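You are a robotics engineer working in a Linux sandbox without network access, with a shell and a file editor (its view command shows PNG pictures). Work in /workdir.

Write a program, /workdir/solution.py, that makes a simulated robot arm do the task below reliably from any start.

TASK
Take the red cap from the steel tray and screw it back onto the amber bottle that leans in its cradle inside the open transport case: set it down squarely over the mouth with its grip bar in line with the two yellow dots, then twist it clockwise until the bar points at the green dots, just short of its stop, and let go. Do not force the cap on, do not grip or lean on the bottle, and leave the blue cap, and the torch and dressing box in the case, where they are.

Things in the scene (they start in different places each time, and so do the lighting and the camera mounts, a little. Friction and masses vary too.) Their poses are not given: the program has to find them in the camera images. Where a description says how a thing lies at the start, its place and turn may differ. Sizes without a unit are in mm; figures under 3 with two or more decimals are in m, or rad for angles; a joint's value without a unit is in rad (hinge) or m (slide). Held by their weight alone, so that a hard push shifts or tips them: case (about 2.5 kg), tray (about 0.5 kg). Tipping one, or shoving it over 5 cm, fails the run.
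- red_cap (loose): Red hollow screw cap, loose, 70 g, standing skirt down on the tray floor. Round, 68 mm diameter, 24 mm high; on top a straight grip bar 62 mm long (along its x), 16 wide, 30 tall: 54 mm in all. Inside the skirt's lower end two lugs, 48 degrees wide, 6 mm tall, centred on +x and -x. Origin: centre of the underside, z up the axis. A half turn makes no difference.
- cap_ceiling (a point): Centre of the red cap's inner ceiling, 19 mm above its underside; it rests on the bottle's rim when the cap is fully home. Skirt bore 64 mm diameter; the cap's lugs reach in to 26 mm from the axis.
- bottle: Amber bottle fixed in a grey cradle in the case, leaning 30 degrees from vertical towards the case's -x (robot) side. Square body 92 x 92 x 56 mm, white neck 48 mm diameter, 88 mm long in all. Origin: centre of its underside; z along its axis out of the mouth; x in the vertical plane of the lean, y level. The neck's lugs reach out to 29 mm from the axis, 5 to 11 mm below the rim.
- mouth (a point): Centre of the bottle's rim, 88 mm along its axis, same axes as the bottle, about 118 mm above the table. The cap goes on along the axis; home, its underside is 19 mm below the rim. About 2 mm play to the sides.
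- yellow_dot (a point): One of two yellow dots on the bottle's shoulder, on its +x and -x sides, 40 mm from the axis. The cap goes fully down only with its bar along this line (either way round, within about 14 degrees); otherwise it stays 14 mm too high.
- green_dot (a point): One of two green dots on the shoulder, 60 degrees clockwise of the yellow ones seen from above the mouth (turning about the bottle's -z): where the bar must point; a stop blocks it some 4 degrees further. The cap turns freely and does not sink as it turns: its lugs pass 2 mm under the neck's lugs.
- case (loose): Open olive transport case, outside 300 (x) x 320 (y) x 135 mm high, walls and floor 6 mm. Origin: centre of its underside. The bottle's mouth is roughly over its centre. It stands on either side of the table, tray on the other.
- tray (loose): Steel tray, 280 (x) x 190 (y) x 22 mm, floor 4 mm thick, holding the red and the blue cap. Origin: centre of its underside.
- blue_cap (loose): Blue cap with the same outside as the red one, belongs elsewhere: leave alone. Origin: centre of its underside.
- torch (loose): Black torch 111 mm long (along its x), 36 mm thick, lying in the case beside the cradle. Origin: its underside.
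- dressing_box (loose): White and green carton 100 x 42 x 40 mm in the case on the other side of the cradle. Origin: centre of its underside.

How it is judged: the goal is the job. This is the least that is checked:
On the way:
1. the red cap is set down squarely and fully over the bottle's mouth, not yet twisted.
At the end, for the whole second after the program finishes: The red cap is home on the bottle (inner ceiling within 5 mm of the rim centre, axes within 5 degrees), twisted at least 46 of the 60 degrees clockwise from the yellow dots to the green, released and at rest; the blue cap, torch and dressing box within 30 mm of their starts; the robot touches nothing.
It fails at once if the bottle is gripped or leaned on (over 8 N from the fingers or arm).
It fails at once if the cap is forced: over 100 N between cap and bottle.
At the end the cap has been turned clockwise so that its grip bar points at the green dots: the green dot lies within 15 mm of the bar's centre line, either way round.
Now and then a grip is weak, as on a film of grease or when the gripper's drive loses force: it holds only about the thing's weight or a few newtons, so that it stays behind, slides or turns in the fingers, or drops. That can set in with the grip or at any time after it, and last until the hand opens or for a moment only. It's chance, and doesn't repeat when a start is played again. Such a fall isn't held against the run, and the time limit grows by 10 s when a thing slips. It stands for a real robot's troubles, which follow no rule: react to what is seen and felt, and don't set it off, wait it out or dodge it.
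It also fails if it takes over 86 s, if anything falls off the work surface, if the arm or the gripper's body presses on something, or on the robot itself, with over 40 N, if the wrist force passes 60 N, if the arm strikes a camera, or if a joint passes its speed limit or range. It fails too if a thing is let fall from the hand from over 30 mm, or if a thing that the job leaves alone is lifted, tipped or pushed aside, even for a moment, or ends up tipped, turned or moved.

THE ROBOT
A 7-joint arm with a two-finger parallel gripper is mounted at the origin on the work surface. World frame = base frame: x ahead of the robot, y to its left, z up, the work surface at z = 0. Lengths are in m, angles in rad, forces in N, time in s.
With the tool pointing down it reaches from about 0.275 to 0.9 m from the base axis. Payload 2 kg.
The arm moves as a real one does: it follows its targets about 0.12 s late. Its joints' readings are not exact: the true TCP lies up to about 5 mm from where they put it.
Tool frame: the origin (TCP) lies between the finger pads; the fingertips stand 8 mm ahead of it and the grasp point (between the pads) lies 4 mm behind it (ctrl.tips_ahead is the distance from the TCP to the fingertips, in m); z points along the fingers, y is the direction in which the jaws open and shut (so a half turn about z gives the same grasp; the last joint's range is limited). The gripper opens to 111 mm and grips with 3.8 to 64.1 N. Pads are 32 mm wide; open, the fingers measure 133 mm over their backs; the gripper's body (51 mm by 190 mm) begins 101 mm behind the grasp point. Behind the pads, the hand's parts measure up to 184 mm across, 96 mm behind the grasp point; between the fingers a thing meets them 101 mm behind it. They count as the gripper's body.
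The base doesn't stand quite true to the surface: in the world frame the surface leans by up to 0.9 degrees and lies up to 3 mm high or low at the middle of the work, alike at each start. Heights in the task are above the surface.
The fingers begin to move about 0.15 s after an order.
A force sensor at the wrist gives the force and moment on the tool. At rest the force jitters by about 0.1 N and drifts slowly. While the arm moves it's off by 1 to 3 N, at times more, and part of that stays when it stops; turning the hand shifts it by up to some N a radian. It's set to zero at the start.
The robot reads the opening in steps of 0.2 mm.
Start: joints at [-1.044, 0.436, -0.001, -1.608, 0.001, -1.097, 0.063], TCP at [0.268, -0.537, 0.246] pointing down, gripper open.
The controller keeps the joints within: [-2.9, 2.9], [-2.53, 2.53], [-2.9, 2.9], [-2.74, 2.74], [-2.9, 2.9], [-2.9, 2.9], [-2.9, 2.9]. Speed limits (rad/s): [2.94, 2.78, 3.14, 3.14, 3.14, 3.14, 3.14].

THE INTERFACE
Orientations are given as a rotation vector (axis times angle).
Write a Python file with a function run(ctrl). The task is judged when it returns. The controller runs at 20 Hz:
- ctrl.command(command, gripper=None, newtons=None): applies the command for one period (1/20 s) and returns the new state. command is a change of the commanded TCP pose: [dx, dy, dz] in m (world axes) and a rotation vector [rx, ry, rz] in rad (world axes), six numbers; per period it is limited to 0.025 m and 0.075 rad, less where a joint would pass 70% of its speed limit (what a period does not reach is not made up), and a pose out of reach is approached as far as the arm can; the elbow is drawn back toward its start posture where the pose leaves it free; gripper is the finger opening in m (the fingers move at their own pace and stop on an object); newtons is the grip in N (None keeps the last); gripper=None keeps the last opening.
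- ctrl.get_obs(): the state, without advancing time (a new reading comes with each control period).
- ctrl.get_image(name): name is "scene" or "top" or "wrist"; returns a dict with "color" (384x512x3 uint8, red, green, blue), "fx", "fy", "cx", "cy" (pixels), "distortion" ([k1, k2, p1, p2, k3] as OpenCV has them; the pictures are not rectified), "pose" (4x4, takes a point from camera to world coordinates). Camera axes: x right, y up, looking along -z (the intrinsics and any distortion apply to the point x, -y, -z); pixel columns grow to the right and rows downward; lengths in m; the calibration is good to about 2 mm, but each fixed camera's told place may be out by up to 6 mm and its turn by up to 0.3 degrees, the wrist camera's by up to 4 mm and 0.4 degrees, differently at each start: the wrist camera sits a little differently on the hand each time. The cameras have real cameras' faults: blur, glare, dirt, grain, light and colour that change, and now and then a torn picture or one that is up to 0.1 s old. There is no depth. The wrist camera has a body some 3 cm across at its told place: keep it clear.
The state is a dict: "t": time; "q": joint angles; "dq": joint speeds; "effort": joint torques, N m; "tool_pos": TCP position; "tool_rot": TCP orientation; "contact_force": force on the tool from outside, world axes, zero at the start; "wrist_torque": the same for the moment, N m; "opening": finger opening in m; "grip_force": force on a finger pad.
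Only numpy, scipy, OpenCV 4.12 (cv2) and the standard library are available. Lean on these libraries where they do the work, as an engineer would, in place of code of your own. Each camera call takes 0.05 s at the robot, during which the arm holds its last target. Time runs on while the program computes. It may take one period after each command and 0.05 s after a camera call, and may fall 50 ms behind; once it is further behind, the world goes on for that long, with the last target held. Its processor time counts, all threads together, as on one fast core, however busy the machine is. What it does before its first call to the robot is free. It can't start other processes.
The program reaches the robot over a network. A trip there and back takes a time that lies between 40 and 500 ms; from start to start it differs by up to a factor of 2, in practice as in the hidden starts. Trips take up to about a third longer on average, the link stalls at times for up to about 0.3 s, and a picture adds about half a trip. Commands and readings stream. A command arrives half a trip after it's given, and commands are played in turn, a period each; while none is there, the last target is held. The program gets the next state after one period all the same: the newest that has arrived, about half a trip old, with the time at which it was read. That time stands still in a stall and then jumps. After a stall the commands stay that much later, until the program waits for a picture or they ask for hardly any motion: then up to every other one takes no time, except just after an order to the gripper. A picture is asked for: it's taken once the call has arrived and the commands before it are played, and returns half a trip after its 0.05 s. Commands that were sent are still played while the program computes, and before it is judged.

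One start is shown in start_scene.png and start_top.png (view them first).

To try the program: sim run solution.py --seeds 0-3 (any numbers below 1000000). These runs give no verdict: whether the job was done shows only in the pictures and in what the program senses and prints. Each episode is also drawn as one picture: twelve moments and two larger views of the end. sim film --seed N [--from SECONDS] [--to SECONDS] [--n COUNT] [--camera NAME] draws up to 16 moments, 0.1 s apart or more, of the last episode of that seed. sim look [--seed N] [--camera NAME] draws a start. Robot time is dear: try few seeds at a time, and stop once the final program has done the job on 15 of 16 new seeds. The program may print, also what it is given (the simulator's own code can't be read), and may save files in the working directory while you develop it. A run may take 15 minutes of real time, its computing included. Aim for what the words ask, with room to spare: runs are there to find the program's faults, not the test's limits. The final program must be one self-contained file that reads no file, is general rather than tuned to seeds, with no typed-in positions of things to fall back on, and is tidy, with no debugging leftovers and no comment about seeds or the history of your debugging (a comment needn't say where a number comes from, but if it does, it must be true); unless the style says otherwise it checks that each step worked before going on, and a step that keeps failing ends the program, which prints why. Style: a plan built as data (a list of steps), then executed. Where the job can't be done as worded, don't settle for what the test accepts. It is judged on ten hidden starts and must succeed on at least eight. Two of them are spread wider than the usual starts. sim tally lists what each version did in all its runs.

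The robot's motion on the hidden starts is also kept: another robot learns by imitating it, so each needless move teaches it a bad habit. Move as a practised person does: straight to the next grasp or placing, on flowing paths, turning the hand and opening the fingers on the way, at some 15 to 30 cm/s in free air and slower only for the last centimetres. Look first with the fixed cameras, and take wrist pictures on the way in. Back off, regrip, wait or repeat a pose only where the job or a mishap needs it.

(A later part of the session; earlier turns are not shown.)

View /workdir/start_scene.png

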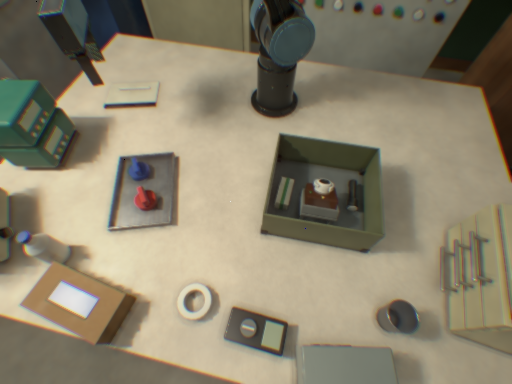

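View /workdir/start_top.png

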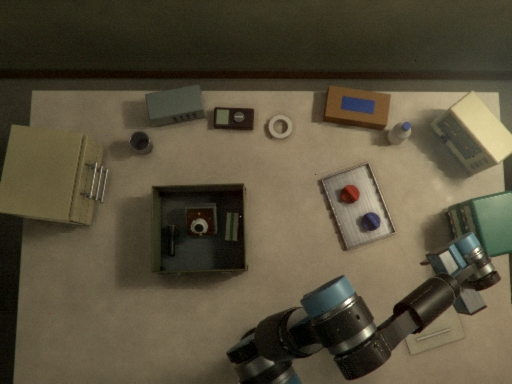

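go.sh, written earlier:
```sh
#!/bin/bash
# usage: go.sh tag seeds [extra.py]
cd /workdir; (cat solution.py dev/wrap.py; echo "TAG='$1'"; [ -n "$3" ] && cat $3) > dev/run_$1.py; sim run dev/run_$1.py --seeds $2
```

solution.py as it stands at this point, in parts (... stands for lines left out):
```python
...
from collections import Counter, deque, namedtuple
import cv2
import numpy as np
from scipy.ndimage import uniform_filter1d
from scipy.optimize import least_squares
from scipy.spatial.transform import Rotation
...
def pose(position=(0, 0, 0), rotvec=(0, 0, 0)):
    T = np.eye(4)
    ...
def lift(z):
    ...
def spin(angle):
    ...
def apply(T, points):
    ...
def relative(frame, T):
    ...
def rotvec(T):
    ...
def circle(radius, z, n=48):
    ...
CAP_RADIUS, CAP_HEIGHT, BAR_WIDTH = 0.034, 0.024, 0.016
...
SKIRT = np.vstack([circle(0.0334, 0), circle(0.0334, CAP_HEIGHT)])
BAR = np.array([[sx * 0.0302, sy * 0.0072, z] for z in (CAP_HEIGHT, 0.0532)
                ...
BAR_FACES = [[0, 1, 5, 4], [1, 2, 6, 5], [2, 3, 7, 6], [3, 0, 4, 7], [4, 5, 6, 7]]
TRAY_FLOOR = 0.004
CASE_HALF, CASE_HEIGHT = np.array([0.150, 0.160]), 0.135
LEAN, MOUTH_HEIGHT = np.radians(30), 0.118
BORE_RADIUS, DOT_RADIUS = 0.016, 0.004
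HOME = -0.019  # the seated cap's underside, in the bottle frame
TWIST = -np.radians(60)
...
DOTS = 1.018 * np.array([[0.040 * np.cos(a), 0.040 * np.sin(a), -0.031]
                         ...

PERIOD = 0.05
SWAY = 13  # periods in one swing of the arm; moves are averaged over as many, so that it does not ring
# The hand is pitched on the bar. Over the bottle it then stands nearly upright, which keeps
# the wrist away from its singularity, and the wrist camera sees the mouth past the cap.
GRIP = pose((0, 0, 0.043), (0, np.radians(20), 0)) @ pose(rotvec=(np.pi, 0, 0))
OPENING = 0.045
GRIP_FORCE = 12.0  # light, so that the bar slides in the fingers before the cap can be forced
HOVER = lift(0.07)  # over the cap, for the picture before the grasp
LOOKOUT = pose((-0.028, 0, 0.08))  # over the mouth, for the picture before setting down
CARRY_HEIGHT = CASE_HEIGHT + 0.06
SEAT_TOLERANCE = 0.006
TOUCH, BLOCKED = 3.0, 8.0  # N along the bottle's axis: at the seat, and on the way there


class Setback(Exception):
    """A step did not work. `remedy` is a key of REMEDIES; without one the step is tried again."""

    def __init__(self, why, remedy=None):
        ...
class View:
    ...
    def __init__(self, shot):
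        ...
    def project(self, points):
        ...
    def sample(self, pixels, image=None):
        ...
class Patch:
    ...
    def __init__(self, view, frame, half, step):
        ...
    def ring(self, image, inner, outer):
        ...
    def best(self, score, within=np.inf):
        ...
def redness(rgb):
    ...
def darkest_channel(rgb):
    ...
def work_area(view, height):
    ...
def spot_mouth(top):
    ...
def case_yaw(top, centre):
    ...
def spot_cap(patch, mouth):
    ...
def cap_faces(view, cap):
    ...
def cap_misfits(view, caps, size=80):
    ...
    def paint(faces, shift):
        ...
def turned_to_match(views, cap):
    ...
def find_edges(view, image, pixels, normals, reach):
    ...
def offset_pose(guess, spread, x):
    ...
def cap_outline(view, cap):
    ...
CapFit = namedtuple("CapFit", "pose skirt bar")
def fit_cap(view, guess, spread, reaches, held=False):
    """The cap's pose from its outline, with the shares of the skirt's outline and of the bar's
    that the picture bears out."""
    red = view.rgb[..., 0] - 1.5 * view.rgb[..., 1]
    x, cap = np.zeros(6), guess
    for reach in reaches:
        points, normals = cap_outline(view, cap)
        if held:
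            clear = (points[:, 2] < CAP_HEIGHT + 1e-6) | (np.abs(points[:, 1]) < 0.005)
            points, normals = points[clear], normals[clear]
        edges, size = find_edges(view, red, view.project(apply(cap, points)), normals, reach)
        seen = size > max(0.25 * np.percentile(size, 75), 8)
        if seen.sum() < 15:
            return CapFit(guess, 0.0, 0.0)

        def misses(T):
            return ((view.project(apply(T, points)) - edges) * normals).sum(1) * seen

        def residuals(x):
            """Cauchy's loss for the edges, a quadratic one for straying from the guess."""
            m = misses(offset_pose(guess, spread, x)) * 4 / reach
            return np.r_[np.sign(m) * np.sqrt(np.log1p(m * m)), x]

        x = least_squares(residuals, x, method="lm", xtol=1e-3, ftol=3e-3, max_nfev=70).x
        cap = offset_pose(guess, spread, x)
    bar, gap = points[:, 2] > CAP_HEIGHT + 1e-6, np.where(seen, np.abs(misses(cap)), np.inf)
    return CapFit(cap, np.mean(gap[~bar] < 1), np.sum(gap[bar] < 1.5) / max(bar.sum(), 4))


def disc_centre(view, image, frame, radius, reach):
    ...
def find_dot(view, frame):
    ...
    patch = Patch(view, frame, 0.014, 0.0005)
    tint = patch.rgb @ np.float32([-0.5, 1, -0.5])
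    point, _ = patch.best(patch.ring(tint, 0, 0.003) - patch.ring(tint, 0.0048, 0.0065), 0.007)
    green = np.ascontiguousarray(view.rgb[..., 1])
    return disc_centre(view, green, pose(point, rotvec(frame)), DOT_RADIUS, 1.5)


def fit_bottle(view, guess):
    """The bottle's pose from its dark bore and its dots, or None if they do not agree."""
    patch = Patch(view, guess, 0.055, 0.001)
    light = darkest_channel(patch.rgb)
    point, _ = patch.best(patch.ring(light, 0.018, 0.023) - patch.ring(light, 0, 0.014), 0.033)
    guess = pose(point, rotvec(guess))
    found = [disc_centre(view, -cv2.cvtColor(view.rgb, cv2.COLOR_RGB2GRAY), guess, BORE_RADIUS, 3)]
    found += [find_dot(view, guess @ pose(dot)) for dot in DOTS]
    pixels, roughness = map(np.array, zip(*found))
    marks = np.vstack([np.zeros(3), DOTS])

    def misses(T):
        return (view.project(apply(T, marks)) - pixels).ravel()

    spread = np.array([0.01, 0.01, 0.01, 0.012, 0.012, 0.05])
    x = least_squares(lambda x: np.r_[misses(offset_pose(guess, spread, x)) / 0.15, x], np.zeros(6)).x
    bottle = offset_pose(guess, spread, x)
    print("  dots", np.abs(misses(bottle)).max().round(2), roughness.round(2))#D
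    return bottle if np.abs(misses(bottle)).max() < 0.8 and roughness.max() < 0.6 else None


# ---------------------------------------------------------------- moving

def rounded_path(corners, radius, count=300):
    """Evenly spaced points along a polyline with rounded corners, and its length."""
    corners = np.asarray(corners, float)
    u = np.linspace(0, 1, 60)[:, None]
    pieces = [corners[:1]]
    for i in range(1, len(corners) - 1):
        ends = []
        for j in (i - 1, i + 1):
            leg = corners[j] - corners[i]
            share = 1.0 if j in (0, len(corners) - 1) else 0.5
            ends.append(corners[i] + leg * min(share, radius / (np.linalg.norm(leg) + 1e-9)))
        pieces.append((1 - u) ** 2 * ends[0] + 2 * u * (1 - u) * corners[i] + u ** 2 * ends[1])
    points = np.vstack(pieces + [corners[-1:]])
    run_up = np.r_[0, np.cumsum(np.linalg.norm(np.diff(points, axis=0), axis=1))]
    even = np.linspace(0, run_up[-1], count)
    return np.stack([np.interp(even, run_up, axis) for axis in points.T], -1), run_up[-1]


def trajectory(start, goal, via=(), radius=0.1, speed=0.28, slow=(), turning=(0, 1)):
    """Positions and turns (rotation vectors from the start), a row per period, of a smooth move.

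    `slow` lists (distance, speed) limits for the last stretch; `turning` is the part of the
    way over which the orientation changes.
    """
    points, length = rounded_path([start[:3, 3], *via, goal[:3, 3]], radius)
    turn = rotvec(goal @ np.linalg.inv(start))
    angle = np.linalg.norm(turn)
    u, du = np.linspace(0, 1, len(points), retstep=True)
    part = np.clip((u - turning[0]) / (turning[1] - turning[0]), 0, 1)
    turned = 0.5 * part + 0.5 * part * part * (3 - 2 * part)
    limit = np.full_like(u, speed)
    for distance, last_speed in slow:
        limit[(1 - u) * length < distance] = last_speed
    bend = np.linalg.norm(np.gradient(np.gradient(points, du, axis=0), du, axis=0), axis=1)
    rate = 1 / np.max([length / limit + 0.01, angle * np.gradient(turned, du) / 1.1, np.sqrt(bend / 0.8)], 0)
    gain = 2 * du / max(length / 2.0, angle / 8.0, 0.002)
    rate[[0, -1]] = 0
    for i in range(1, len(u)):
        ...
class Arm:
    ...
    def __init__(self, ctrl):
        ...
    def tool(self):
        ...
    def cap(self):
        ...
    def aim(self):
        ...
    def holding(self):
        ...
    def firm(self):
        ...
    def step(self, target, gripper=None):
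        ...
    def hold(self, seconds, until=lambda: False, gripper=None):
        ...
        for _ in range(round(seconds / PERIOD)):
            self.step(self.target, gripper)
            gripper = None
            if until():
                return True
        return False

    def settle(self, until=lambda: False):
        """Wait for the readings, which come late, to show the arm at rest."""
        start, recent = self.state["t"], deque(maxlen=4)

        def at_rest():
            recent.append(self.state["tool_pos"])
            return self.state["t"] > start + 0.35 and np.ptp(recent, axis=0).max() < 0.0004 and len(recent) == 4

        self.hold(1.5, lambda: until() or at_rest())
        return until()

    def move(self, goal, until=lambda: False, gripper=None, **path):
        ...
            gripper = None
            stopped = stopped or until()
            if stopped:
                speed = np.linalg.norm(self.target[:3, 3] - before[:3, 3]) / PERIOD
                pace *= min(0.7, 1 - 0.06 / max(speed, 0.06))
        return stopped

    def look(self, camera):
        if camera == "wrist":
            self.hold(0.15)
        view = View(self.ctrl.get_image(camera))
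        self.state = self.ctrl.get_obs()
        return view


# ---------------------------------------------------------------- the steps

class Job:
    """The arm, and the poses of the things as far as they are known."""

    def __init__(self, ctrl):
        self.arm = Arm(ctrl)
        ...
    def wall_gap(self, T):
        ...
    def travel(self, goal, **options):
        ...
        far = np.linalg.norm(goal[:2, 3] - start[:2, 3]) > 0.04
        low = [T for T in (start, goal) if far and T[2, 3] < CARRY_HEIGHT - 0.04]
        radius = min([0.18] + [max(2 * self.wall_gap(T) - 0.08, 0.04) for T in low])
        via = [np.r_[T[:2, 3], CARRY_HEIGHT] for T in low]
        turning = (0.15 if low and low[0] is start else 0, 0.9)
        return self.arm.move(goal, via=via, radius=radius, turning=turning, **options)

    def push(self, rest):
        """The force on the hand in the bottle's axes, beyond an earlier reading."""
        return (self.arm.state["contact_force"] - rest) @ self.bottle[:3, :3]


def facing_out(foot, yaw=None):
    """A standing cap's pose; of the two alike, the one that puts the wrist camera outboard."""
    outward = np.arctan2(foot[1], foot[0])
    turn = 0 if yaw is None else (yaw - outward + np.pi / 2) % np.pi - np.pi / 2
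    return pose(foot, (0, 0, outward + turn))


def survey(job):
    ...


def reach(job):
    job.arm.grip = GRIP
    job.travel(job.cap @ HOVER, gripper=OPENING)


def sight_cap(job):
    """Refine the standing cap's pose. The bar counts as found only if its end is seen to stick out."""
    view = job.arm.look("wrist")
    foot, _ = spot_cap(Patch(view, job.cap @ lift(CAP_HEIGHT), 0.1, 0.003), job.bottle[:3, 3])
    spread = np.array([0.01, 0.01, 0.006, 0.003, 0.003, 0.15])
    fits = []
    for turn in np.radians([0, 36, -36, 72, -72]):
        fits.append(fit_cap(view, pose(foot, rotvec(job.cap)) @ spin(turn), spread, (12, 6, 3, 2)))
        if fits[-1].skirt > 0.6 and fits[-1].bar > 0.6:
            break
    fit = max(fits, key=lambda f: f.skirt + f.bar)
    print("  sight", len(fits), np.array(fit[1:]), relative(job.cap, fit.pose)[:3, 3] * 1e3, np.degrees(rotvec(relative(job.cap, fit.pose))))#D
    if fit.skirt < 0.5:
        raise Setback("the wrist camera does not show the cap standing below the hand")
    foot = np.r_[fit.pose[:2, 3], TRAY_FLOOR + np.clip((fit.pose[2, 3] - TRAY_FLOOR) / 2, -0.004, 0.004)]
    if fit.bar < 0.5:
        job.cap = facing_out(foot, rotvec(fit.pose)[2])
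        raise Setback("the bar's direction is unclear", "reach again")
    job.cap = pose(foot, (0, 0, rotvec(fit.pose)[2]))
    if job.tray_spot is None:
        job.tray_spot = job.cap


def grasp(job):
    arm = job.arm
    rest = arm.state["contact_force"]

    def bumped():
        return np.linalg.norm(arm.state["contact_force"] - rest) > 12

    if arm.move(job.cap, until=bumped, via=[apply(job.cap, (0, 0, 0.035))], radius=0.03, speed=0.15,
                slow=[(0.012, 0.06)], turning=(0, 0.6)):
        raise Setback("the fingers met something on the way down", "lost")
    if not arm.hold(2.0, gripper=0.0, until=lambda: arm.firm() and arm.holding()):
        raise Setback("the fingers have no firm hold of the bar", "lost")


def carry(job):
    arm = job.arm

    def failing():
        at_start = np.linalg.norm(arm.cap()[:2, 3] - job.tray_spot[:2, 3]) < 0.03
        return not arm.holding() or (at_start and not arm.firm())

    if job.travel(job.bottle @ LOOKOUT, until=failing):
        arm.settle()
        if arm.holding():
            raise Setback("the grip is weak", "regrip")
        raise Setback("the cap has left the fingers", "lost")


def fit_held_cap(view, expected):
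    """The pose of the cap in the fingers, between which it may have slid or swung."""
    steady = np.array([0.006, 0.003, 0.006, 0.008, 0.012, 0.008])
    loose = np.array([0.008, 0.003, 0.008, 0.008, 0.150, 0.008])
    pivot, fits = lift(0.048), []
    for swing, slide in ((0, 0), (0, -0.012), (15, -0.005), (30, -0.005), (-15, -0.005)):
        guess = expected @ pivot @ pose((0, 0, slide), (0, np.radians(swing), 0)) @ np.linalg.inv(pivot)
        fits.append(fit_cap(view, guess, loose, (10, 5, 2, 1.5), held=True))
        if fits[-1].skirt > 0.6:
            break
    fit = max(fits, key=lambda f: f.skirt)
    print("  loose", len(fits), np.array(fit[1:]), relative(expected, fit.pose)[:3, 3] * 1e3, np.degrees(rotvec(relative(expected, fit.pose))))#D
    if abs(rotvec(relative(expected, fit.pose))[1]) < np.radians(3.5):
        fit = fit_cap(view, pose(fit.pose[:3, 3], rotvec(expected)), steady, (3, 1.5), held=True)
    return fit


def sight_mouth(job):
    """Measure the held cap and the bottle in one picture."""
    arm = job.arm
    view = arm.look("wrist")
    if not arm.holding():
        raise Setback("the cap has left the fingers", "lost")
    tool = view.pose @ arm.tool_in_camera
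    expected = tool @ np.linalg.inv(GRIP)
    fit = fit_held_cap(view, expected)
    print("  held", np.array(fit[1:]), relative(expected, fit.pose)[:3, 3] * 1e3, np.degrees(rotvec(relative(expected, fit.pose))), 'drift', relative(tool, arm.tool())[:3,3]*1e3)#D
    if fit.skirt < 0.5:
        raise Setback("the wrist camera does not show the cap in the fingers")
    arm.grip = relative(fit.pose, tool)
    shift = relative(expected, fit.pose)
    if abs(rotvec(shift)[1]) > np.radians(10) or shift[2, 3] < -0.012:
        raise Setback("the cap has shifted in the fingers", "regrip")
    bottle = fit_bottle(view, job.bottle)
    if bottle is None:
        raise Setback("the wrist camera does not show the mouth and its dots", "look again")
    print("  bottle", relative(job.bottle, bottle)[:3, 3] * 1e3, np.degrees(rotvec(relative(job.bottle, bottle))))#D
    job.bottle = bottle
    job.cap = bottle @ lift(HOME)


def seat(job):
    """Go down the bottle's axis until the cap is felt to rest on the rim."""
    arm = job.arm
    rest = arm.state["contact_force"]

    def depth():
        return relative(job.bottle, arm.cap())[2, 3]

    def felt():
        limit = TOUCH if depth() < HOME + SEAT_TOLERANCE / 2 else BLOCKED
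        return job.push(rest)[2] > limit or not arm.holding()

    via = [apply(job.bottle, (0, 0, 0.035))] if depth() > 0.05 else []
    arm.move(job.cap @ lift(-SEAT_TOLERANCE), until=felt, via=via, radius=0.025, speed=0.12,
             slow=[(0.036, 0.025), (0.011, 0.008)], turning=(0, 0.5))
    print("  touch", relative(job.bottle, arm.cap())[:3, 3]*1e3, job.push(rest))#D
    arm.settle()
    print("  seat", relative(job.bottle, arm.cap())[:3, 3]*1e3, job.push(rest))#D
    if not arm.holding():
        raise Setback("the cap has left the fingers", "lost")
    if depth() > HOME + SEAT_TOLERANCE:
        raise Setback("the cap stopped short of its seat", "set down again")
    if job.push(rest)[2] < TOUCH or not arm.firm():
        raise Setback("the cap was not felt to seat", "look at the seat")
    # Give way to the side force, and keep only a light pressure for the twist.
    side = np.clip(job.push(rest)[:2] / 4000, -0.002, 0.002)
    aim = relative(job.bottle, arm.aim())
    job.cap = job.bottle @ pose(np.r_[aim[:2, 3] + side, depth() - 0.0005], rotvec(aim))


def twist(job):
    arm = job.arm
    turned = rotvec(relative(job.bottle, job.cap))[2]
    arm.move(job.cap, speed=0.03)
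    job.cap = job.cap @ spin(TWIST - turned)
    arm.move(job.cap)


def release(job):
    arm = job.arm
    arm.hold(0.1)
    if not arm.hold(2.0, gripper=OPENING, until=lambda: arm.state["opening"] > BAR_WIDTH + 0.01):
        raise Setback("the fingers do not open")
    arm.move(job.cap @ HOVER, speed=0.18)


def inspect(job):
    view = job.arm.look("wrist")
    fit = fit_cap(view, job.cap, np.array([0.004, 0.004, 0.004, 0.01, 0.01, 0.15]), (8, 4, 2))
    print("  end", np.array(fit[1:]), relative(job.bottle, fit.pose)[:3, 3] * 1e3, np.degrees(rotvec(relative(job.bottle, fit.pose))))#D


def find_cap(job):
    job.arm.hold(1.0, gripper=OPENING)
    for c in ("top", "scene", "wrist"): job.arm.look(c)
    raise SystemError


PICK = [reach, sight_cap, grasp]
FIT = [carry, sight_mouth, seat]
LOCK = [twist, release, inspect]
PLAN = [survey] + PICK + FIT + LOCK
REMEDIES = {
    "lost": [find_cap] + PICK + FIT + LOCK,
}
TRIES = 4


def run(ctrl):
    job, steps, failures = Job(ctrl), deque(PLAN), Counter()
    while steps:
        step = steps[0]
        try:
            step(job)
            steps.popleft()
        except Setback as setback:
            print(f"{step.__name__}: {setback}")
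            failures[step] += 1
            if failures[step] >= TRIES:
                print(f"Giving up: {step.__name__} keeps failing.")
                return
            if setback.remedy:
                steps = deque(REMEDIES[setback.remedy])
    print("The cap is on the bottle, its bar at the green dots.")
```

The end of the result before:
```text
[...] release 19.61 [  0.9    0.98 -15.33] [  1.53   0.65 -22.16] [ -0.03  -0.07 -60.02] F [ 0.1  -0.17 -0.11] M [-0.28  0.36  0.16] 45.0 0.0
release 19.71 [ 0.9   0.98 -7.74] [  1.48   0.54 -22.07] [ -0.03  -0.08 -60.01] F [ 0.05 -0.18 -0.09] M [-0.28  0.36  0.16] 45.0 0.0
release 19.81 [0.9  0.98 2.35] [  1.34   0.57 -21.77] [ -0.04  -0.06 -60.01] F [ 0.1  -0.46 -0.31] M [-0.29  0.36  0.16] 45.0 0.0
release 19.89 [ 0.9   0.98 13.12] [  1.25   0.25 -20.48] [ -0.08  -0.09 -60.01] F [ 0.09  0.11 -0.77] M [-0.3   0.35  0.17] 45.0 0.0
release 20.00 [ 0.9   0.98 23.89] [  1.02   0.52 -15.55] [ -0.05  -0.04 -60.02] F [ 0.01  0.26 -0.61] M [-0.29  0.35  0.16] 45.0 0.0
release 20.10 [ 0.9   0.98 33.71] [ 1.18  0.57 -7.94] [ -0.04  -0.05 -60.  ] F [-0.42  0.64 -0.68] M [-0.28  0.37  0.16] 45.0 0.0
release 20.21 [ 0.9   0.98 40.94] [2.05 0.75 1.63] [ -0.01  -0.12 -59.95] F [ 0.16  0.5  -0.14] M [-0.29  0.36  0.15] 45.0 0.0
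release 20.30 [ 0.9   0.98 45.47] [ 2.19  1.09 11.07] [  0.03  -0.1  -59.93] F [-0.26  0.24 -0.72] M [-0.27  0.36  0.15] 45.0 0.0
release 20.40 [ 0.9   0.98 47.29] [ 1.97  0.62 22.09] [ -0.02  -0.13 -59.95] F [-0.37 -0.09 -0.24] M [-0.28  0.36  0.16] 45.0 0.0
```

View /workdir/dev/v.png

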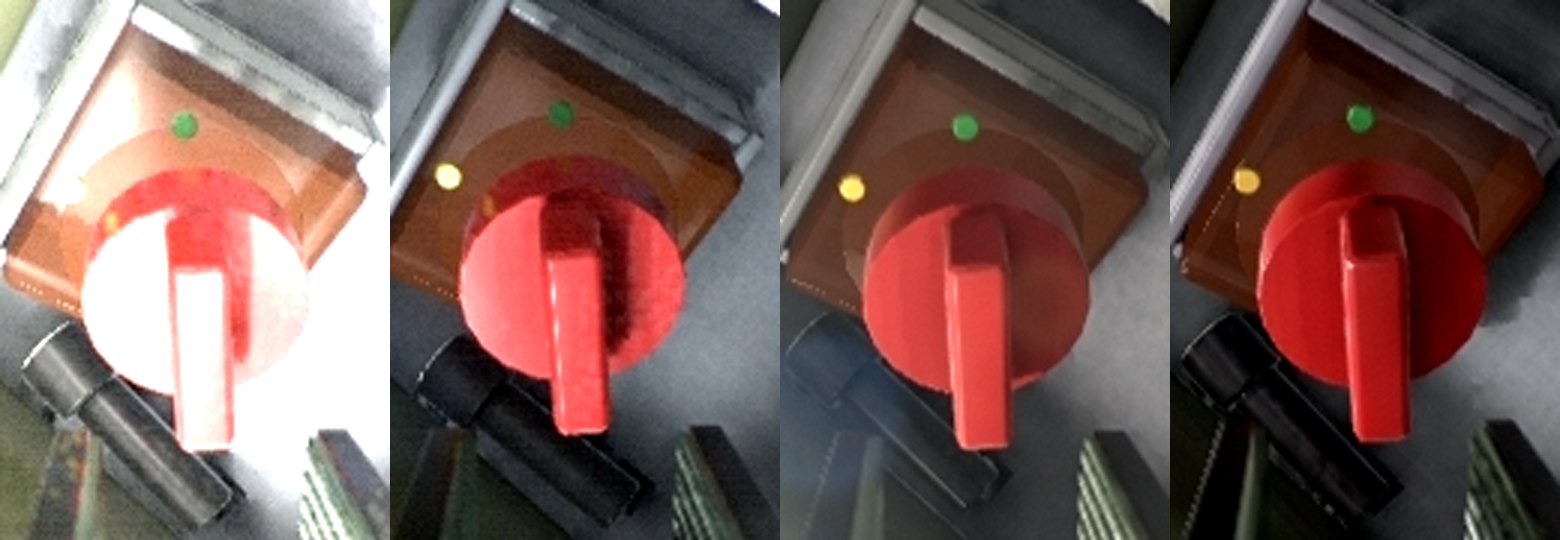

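```bash
cd /workdir; python3 - <<'E'
s=open('solution.py').read()
def rep(a,b):
    global s
    assert s.count(a)==1,a
    s=s.replace(a,b)
def span(a,b,new):
    global s
    i=s.index(a);j=s.index(b,i) if b else len(s)
    s=s[:i]+new+s[j:]
rep("GRIP_FORCE = 12.0","GRIP_FORCE = 10.0")
rep("SEAT_TOLERANCE = 0.006\n","""# Let go, the cap rolls back a little as it sinks into its play. So it is left at the low side
# of that play, and turned half way from the green dots to the stop.
LOCKED = pose((-0.002, 0, 0), (0, 0, TWIST - np.radians(1.5)))
SEAT_TOLERANCE = 0.006
""".replace("half way from the green dots to the stop","a little past the green dots, short of the stop"))
rep('''            clear = (points[:, 2] < CAP_HEIGHT + 1e-6) | (np.abs(points[:, 1]) < 0.005)
''','''            on_bar = points[:, 2] > CAP_HEIGHT + 1e-6
            clear = np.where(on_bar, np.abs(points[:, 1]) < 0.005, points[:, 0] > -0.019)
''')
rep('''    that the picture bears out."""''','''    that the picture bears out. Of a `held` cap, the parts behind the fingers are left out."""''')
span("def fit_bottle(","# ---------------------------------------------------------------- moving",'''def fit_bottle(view, guess):
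    """The bottle's pose from its dark bore and at least two dots, or None if they do not agree."""
    patch = Patch(view, guess, 0.055, 0.001)
    light = darkest_channel(patch.rgb)
    point, _ = patch.best(patch.ring(light, 0.018, 0.023) - patch.ring(light, 0, 0.014), 0.033)
    guess = pose(point, rotvec(guess))
    found = [disc_centre(view, -cv2.cvtColor(view.rgb, cv2.COLOR_RGB2GRAY), guess, BORE_RADIUS, 3)]
    found += [find_dot(view, guess @ pose(dot)) for dot in DOTS]
    pixels, roughness = map(np.array, zip(*found))
    marks, spread = np.vstack([np.zeros(3), DOTS]), np.array([0.01, 0.01, 0.01, 0.012, 0.012, 0.03])

    def residuals(x, used):
        misses = view.project(apply(offset_pose(guess, spread, x), marks[used])) - pixels[used]
        return np.r_[misses.ravel() / 0.15, x]

    for choices, limit in (([[0, 1, 2, 3]], 15), ([[0, 2, 3], [0, 1, 3], [0, 1, 2]], 5)):
        fits = [least_squares(residuals, np.zeros(6), method="lm", args=(used,))
                for used in choices if roughness[used].max() < 0.45]
        best = min(fits, key=lambda fit: fit.cost, default=None)
        print("  dots", [round(f.cost,1) for f in fits], roughness.round(2))#D
        if best is not None and best.cost < limit:
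            return offset_pose(guess, spread, best.x)
    return None


def fit_standing_cap(view, guess, turns, spread):
    """The best fit among several starting turns (degrees); the first convincing one ends the search."""
    fits = []
    for turn in np.radians(turns):
        fits.append(fit_cap(view, guess @ spin(turn), np.array(spread), (12, 6, 3, 2)))
        if fits[-1].skirt > 0.6 and fits[-1].bar > 0.6:
            break
    fit = max(fits, key=lambda f: f.skirt + f.bar)
    print("  standing", len(fits), np.array(fit[1:]), relative(guess, fit.pose)[:3, 3] * 1e3, np.degrees(rotvec(relative(guess, fit.pose))))#D
    return fit


def fit_held_cap(view, expected):
    """The pose of the cap in the fingers, between which it may have slid or swung."""
    steady = np.array([0.006, 0.003, 0.006, 0.008, 0.012, 0.008])
    loose = np.array([0.008, 0.003, 0.008, 0.008, 0.150, 0.008])
    pivot, fits = lift(0.048), []
    for swing, slide in ((0, 0), (0, -0.012), (0, 0.008), (15, -0.005), (30, -0.005), (-15, -0.005)):
        guess = expected @ pivot @ pose((0, 0, slide), (0, np.radians(swing), 0)) @ np.linalg.inv(pivot)
        fits.append(fit_cap(view, guess, loose, (10, 5, 2, 1.5), held=True))
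        if fits[-1].skirt > 0.7:
            break
    fit = max(fits, key=lambda f: f.skirt)
    print("  loose", len(fits), np.array(fit[1:]), relative(expected, fit.pose)[:3, 3] * 1e3, np.degrees(rotvec(relative(expected, fit.pose))))#D
    if abs(rotvec(relative(expected, fit.pose))[1]) < np.radians(3.5):
        fit = fit_cap(view, pose(fit.pose[:3, 3], rotvec(expected)), steady, (3, 1.5), held=True)
    print("  held", np.array(fit[1:]), relative(expected, fit.pose)[:3, 3] * 1e3, np.degrees(rotvec(relative(expected, fit.pose))))#D
    return fit


''')
span("    def settle(","    def move(",'''    def settle(self):
        """Wait for the readings, which come late, to show the arm at rest."""
        start, recent = self.state["t"], {}

        def at_rest():
            now = self.state["t"]
            recent[now] = self.state["tool_pos"]
            places = [place for t, place in recent.items() if t > now - 0.18]
            return now > start + 0.4 and len(places) > 2 and np.ptp(places, axis=0).max() < 0.0004

        self.hold(1.5, at_rest)

    def catch_up(self):
        """At rest: start afresh from the arm's real pose if the controller has cut a move short."""
        gap = relative(self.target, self.tool())
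        if np.linalg.norm(gap[:3, 3]) > 0.006 or np.linalg.norm(rotvec(gap)) > 0.02:
            self.settle()
            self.target = self.tool()
            print("  catch up", gap[:3,3], rotvec(gap))#D

''')
span("    def look(","# ---------------------------------------------------------------- the steps",'''    def look(self, camera):
        if camera == "wrist":
            self.hold(0.2)
        view = View(self.ctrl.get_image(camera))
        self.state = self.ctrl.get_obs()
        self.catch_up()
        return view


''')
span("def sight_cap(job)",None,'''def sight_cap(job):
    """Refine the standing cap's pose. The bar counts as found only if its end is seen to stick out."""
    view = job.arm.look("wrist")
    foot, _ = spot_cap(Patch(view, job.cap @ lift(CAP_HEIGHT), 0.1, 0.003), job.bottle[:3, 3])
    fit = fit_standing_cap(view, pose(foot, rotvec(job.cap)), (0, 36, -36, 72, -72),
                           (0.01, 0.01, 0.006, 0.003, 0.003, 0.15))
    if fit.skirt < 0.5:
        raise Setback("the wrist camera does not show the cap standing below the hand", "search")
    foot = np.r_[fit.pose[:2, 3], TRAY_FLOOR + np.clip((fit.pose[2, 3] - TRAY_FLOOR) / 2, -0.004, 0.004)]
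    yaw = rotvec(fit.pose)[2]
    if fit.bar < 0.5 or abs(rotvec(relative(job.cap, fit.pose))[2]) > np.radians(45):
        job.cap = facing_out(foot, yaw)
        raise Setback("the bar's direction needs a second look", "pick again")
    if job.tray_spot is None:
        # The top camera errs alike on the cap and on the bottle.
        error = pose(np.r_[np.clip(foot[:2] - job.cap[:2, 3], -0.02, 0.02), 0])
        job.case, job.bottle = error @ job.case, error @ job.bottle
        job.tray_spot = pose(foot, (0, 0, yaw))
    job.cap = pose(foot, (0, 0, yaw))


def grasp(job):
    arm = job.arm
    arm.grip = GRIP
    rest, remedy = arm.state["contact_force"], "retake" if job.on_neck(job.cap) else "pick again"

    def bumped():
        return np.linalg.norm(arm.state["contact_force"] - rest) > 12

    if arm.move(job.cap, until=bumped, via=job.lead_in(job.cap), radius=0.03, speed=0.15,
                slow=[(0.012, 0.06)], turning=(0, 0.6)):
        raise Setback("the fingers met something on the way down", remedy)
    if not arm.hold(2.0, gripper=0.0, until=lambda: arm.firm() and arm.holding()):
        raise Setback("the fingers have no firm hold of the bar", remedy)


def carry(job):
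    arm = job.arm

    def over_tray():
        return np.linalg.norm(arm.cap()[:2, 3] - job.tray_spot[:2, 3]) < 0.03

    if job.travel(job.bottle @ LOOKOUT, until=lambda: not arm.holding() or (over_tray() and not arm.firm())):
        remedy = "pick again" if over_tray() else "search"
        arm.settle()
        if arm.holding():
            raise Setback("the grip is weak", "regrip")
        raise Setback("the cap has left the fingers", remedy)


def measure_grip(job):
    """Take a wrist picture and learn from it how the cap sits in the fingers."""
    arm = job.arm
    view = arm.look("wrist")
    if not arm.holding():
        raise Setback("the cap has left the fingers", "search")
    tool = view.pose @ arm.tool_in_camera
    fit = fit_held_cap(view, tool @ np.linalg.inv(GRIP))
    if fit.skirt < 0.55:
        raise Setback("the wrist camera does not show the cap in the fingers", "look again")
    arm.grip = relative(fit.pose, tool)
    return view


def sight_mouth(job):
    """Measure the held cap and the bottle in one picture."""
    view = measure_grip(job)
    shift = GRIP @ np.linalg.inv(job.arm.grip)
    if abs(rotvec(shift)[1]) > np.radians(10) or shift[2, 3] < -0.012:
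        raise Setback("the cap has shifted in the fingers", "regrip")
    bottle = fit_bottle(view, job.bottle)
    if bottle is None:
        raise Setback("the wrist camera does not show the mouth and its dots", "look again")
    print("  bottle", relative(job.bottle, bottle)[:3, 3] * 1e3, np.degrees(rotvec(relative(job.bottle, bottle))))#D
    job.bottle, job.cap = bottle, bottle @ lift(HOME)


def seat(job):
    """Go down the bottle's axis until the cap is felt to rest on the rim."""
    arm = job.arm
    rest = arm.state["contact_force"]

    def depth():
        return relative(job.bottle, arm.cap())[2, 3]

    def push():
        return (arm.state["contact_force"] - rest) @ job.bottle[:3, 2]

    def felt():
        return push() > (TOUCH if depth() < HOME + SEAT_TOLERANCE / 2 else BLOCKED) or not arm.holding()

    arm.move(job.cap @ lift(-SEAT_TOLERANCE), until=felt, via=job.lead_in(job.bottle), radius=0.025,
             speed=0.12, slow=[(0.034, 0.028), (0.010, 0.009)], turning=(0, 0.5))
    print("  touch", relative(job.bottle, arm.cap())[:3, 3]*1e3, (arm.state["contact_force"] - rest) @ job.bottle[:3, :3])#D
    arm.settle()
    print("  seat", relative(job.bottle, arm.cap())[:3, 3]*1e3, (arm.state["contact_force"] - rest) @ job.bottle[:3, :3])#D
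    if not arm.holding():
        raise Setback("the cap has left the fingers", "search")
    if depth() > HOME + SEAT_TOLERANCE:
        raise Setback("the cap stopped short of its seat", "set down again")
    if push() < TOUCH or not arm.firm():
        raise Setback("the cap was not felt to seat", "look at the seat")
    # Ease off to a light pressure.
    arm.step(arm.aim() @ lift(depth() - 0.0005 - relative(job.bottle, arm.aim())[2, 3]) @ arm.grip)


def twist(job):
    arm = job.arm
    goal = job.bottle @ lift(relative(job.bottle, arm.aim())[2, 3]) @ LOCKED
    arm.move(goal)
    if not arm.hold(1.5, until=lambda: abs(rotvec(relative(goal, arm.cap()))[2]) < np.radians(2)):
        arm.catch_up()
        raise Setback("the hand did not turn all the way")
    job.cap = goal


def release(job):
    """Open the fingers and draw back along the axis."""
    arm = job.arm
    if not arm.hold(2.0, gripper=OPENING, until=lambda: arm.state["opening"] > BAR_WIDTH + 0.01):
        raise Setback("the fingers do not open")
    arm.grip = GRIP
    arm.move(job.cap @ HOVER, speed=0.18)


def sight_on_bottle(job, view):
    """Look for the cap on the bottle's neck; says whether it is there, and notes its pose."""
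    turned = np.degrees(rotvec(relative(job.bottle, job.cap))[2])
    turns = sorted((0, -20, -40, -60), key=lambda turn: abs(turn - turned))
    fit = fit_standing_cap(view, job.bottle @ lift(HOME), turns, (0.004, 0.004, 0.004, 0.01, 0.01, 0.15))
    if fit.skirt < 0.45 or fit.bar < 0.4 or not job.on_neck(fit.pose):
        return False
    job.cap = fit.pose
    return True


def inspect(job):
    if not sight_on_bottle(job, job.arm.look("wrist")):
        raise Setback("the wrist camera does not show the cap on the bottle", "inspect again")
    turned = rotvec(relative(job.bottle, job.cap))[2]
    if turned > TWIST + np.radians(11):
        raise Setback(f"the cap is twisted by only {-np.degrees(turned):.0f} degrees", "twist on")


# ---------------------------------------------------------------- steps for mishaps

def shift_view(job):
    """Move a little, to get past glare or dirt on the lens."""
    job.arm.move(job.arm.aim() @ pose((-0.01, 0, 0.015)))


def back_off(job):
    job.arm.move(job.bottle @ LOOKOUT, via=[apply(job.bottle, (0, 0, 0.03))], radius=0.02, speed=0.12)


def sight_seat(job):
    """When the seat was not felt, see whether the cap is down all the same."""
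    try:
        measure_grip(job)
    except Setback as setback:
        raise Setback(str(setback), "set down again" if job.arm.holding() else "search") from None
    if not job.on_neck(job.arm.cap()):
        raise Setback("the cap is not down over the neck", "set down again")
    job.cap = pose(job.arm.cap()[:3, 3], rotvec(job.cap))


def open_fingers(job):
    arm = job.arm
    if not arm.hold(2.0, gripper=OPENING, until=lambda: arm.state["opening"] > OPENING - 0.005):
        raise Setback("the fingers do not open")


def put_back(job):
    """Stand the cap on the tray, to take it afresh."""
    arm = job.arm
    job.cap = job.tray_spot
    if job.travel(job.cap @ lift(0.008), until=lambda: not arm.holding(), slow=[(0.035, 0.04)]):
        raise Setback("the cap has left the fingers", "search")
    arm.settle()
    open_fingers(job)


def find_cap(job):
    """Look for a cap that has got away: on the bottle first, then wherever it may have fallen."""
    arm = job.arm
    lost_at = arm.cap()
    open_fingers(job)
    arm.grip = GRIP
    if np.linalg.norm(lost_at[:3, 3] - job.bottle[:3, 3]) < 0.12:
        arm.move(job.bottle @ lift(HOME) @ HOVER, speed=0.15)
        if sight_on_bottle(job, arm.look("wrist")):
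            raise Setback("the cap is on the bottle's neck", "twist on")
    views = [arm.look("top"), arm.look("scene"), arm.look("wrist")]
    raise SystemError


# ---------------------------------------------------------------- the plan

PICK = [reach, sight_cap, grasp]
SET_DOWN = [sight_mouth, seat]
LOCK = [twist, release, inspect]
WHOLE_JOB = PICK + [carry] + SET_DOWN + LOCK
PLAN = [survey] + WHOLE_JOB
REMEDIES = {
    "pick again": WHOLE_JOB,
    "search": [find_cap] + WHOLE_JOB,
    "regrip": [put_back] + WHOLE_JOB,
    "look again": [shift_view] + SET_DOWN + LOCK,
    "set down again": [back_off] + SET_DOWN + LOCK,
    "look at the seat": [sight_seat, open_fingers, grasp, seat] + LOCK,
    "twist on": [grasp, seat] + LOCK,
    "retake": [release, inspect],
    "inspect again": [shift_view, inspect],
}
TRIES = 4


def run(ctrl):
    job, steps, failures = Job(ctrl), deque(PLAN), Counter()
    while steps:
        step = steps[0]
        try:
            step(job)
            steps.popleft()
        except Setback as setback:
            print(f"{step.__name__}: {setback}")
            failures[step] += 1
            if failures[step] >= TRIES:
                print(f"Giving up: {step.__name__} keeps failing.")
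                return
            if setback.remedy:
                steps = deque(REMEDIES[setback.remedy])
    print("The cap is on the bottle, its bar at the green dots.")
''')
span("    def push(self, rest)","def facing_out",'''    def lead_in(self, T):
        """A waypoint on a pose's axis, if the hand is coming from well above it."""
        return [apply(T, (0, 0, 0.035))] if relative(T, self.arm.aim())[2, 3] > 0.05 else []

    def on_neck(self, cap):
        """Whether a cap with this pose is down over the bottle's neck."""
        offset = relative(self.bottle, cap)[:3, 3]
        return np.hypot(*offset[:2]) < 0.012 and abs(offset[2] - HOME) < 0.008


''')
open('solution.py','w').write(s)
E
cat > dev/x_drop.py <<'E'
import random as _r
_d=dict(at=_r.SystemRandom().randint(25,72),n=0)
def inject(s,a,g,n):
    if s.step in('carry','sight_mouth','seat') and _d['n']<1000:
        _d['n']+=1
        if _d['n']==_d['at']: print('INJECT drop',_d['at'],s.job.arm.aim()[:3,3]); return a,0.0185,n
        if _d['n']==_d['at']+5: return a,0.0,n
    return a,g,n
E
dev/go.sh d 4-7
```

```text
seed 4: ran (20.5 s, 0.52 s of it while the program computed)
  peaks (forces smoothed over 0.04 s; joint_speed as a share of its limit): {'wrist_N': 18.64, 'joint_speed': 0.24}
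  printed:
      mouth [0.64 0.09 0.12] 0.0794698
      cap [ 0.48 -0.31  0.  ] 0.4668551
      standing 1 [0.79 0.85] [-10.93  -2.51  -2.89] [ 0.01  0.01 -1.28]
      loose 1 [0.95 0.86] [ 1.09 -0.37  0.11] [-0.25 -1.96 -0.05]
      held [0.94 0.86] [ 0.48 -0.39 -0.01] [-0.08 -0.26 -0.05]
      dots [np.float64(1.3)] [0.08 0.1  0.05 0.17]
      bottle [-4.3   7.59 -0.39] [-0.27  0.5  -0.86]
      touch [  0.56  -0.56 -16.13] [-0.09 -0.43 10.44]
      seat [  1.12  -0.48 -19.71] [ 1.94 -0.47 19.15]
      standing 1 [0.95 0.95] [-3.49 -0.33 -0.78] [  0.42  -0.37 -53.4 ]
    The cap is on the bottle, its bar at the green dots.
    survey@0.7 reach@2.1 sight_cap@4.2 grasp@5.3 carry@7.3 sight_mouth@10.0 seat@11.0 twist@14.3 release@16.3 inspect@18.1 end@19.0 d_230_784.pkl
seed 5: ran (32.2 s, 0.25 s of it while the program computed)
  peaks (forces smoothed over 0.04 s; joint_speed as a share of its limit): {'wrist_N': 27.19, 'joint_speed': 0.31}
  printed:
      mouth [ 0.52 -0.31  0.12] 0.05033937
      cap [0.58 0.3  0.  ] 0.28104916
      standing 1 [0.83 1.  ] [-5.09 -0.52 -5.58] [ 0.07 -0.02 -2.96]
      loose 1 [0.95 1.  ] [-0.66 -1.33 -4.23] [-0.1  -3.76  0.04]
      held [0.95 1.  ] [-0.66 -1.33 -4.23] [-0.1  -3.76  0.04]
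      dots [np.float64(0.7)] [0.08 0.09 0.1  0.12]
      bottle [-5.24 -5.97  1.24] [-0.21 -0.24 -0.31]
      touch [  0.78  -0.55 -21.95] [0.41 0.09 2.07]
      seat [  0.63  -0.46 -24.48] [-0.03  0.03  1.62]
    seat: the cap was not felt to seat
      loose 1 [0.86 1.  ] [-2.6  -1.39  1.02] [-0.04 -3.41 -0.01]
      held [0.89 1.  ] [-3.86 -1.46  0.49] [-0.08 -0.44  0.06]
      touch [ -2.17  -2.17 -22.36] [ -6.84 -17.95  -5.02]
      seat [ -2.54  -3.92 -22.74] [ -6.1  -17.07  11.15]
    seat: the cap has left the fingers
    find_cap: the fingers do not open
    find_cap: the fingers do not open
    find_cap: the fingers do not open
    find_cap: the fingers do not open
    Giving up: find_cap keeps failing.
    survey@0.4 reach@2.0 sight_cap@6.3 grasp@7.2 carry@9.3 sight_mouth@12.7 seat@13.7 sight_seat@17.5 open_fingers@18.4 grasp@19.1 seat@20.7 find_cap@22.4 find_cap@24.4 find_cap@26.4 find_cap@28.4 end@30.4 d_134_819.pkl
seed 6: ran (52.14 s, 0.17 s of it while the program computed)
  peaks (forces smoothed over 0.04 s; joint_speed as a share of its limit): {'wrist_N': 5.72, 'joint_speed': 0.28}
  printed:
      mouth [ 0.58 -0.3   0.12] 0.079404786
      cap [0.38 0.27 0.  ] 0.5423726
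      standing 1 [1. 1.] [-2.97 -0.66 -2.63] [0.05 0.05 5.26]
      loose 1 [0.9 1. ] [-0.74 -1.11 -0.18] [-0.28 10.75  0.04]
      held [0.9 1. ] [-0.74 -1.11 -0.18] [-0.28 10.75  0.04]
    sight_mouth: the cap has shifted in the fingers
      standing 1 [1. 1.] [-3.06 -0.25 -2.73] [-0.    0.05 -0.83]
      loose 1 [0.85 1.  ] [-0.23 -0.47  1.75] [-0.22 12.53  0.09]
      held [0.85 1.  ] [-0.23 -0.47  1.75] [-0.22 12.53  0.09]
    sight_mouth: the cap has shifted in the fingers
      standing 1 [1.   0.95] [-1.26 -0.44 -2.28] [-0.08  0.05 -8.77]
      loose 1 [0.83 1.  ] [ 0.07 -0.95  0.74] [-0.34 11.47  0.05]
      held [0.83 1.  ] [ 0.07 -0.95  0.74] [-0.34 11.47  0.05]
    sight_mouth: the cap has shifted in the fingers
      standing 1 [0.98 1.  ] [-1.65  0.71 -2.5 ] [-0.01  0.05 -1.1 ]
      loose 1 [0.8 1. ] [-0.2  -1.07  0.56] [-0.4  13.32  0.07]
      held [0.8 1. ] [-0.2  -1.07  0.56] [-0.4  13.32  0.07]
    sight_mouth: the cap has shifted in the fingers
    Giving up: sight_mouth keeps failing.
    survey@0.4 reach@1.4 sight_cap@5.5 grasp@6.1 carry@8.0 sight_mouth@11.4 put_back@12.1 reach@17.2 sight_cap@18.2 grasp@19.0 carry@21.0 sight_mouth@24.4 put_back@25.1 reach@30.3 sight_cap@31.3 grasp@32.0 carry@33.9 sight_mouth@37.2 put_back@37.9 reach@43.1 sight_cap@44.0 grasp@44.8 carry@46.7 sight_mouth@50.1 end@50.7 d_848_816.pkl
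seed 7: ran (20.97 s, 0.42 s of it while the program computed)
  peaks (forces smoothed over 0.04 s; joint_speed as a share of its limit): {'wrist_N': 19.87, 'joint_speed': 0.24}
  printed:
      mouth [ 0.55 -0.22  0.12] 0.1428164
      cap [0.64 0.27 0.  ] 0.46082267
      standing 1 [0.98 1.  ] [ 0.    1.2  -0.73] [-0.02  0.02 -1.35]
      loose 1 [0.84 1.  ] [-2.13  0.33 -2.3 ] [-0.38  6.27 -0.01]
      held [0.84 1.  ] [-2.13  0.33 -2.3 ] [-0.38  6.27 -0.01]
      dots [np.float64(1.3)] [0.1  0.18 0.13 0.19]
      bottle [-11.03  -5.41   6.48] [-0.37 -0.71 -0.17]
      touch [  0.7   -0.43 -17.08] [ 0.66 -0.52  8.69]
      seat [  2.39  -0.83 -20.21] [ 2.86  1.75 16.9 ]
      standing 1 [0.88 1.  ] [-3.61  0.04 -0.03] [  0.79  -0.02 -56.14]
    The cap is on the bottle, its bar at the green dots.
    survey@0.4 reach@1.6 sight_cap@5.8 grasp@6.5 carry@8.4 sight_mouth@11.4 seat@12.2 twist@15.3 release@17.2 inspect@18.9 end@19.5 d_827_783.pkl
seed 4 drawn, picture: /workdir/pics/film_32_4.png
seed 5 drawn, picture: /workdir/pics/film_32_5.png
seed 6 drawn, picture: /workdir/pics/film_32_6.png
seed 7 drawn, picture: /workdir/pics/film_32_7.png
4 run
```

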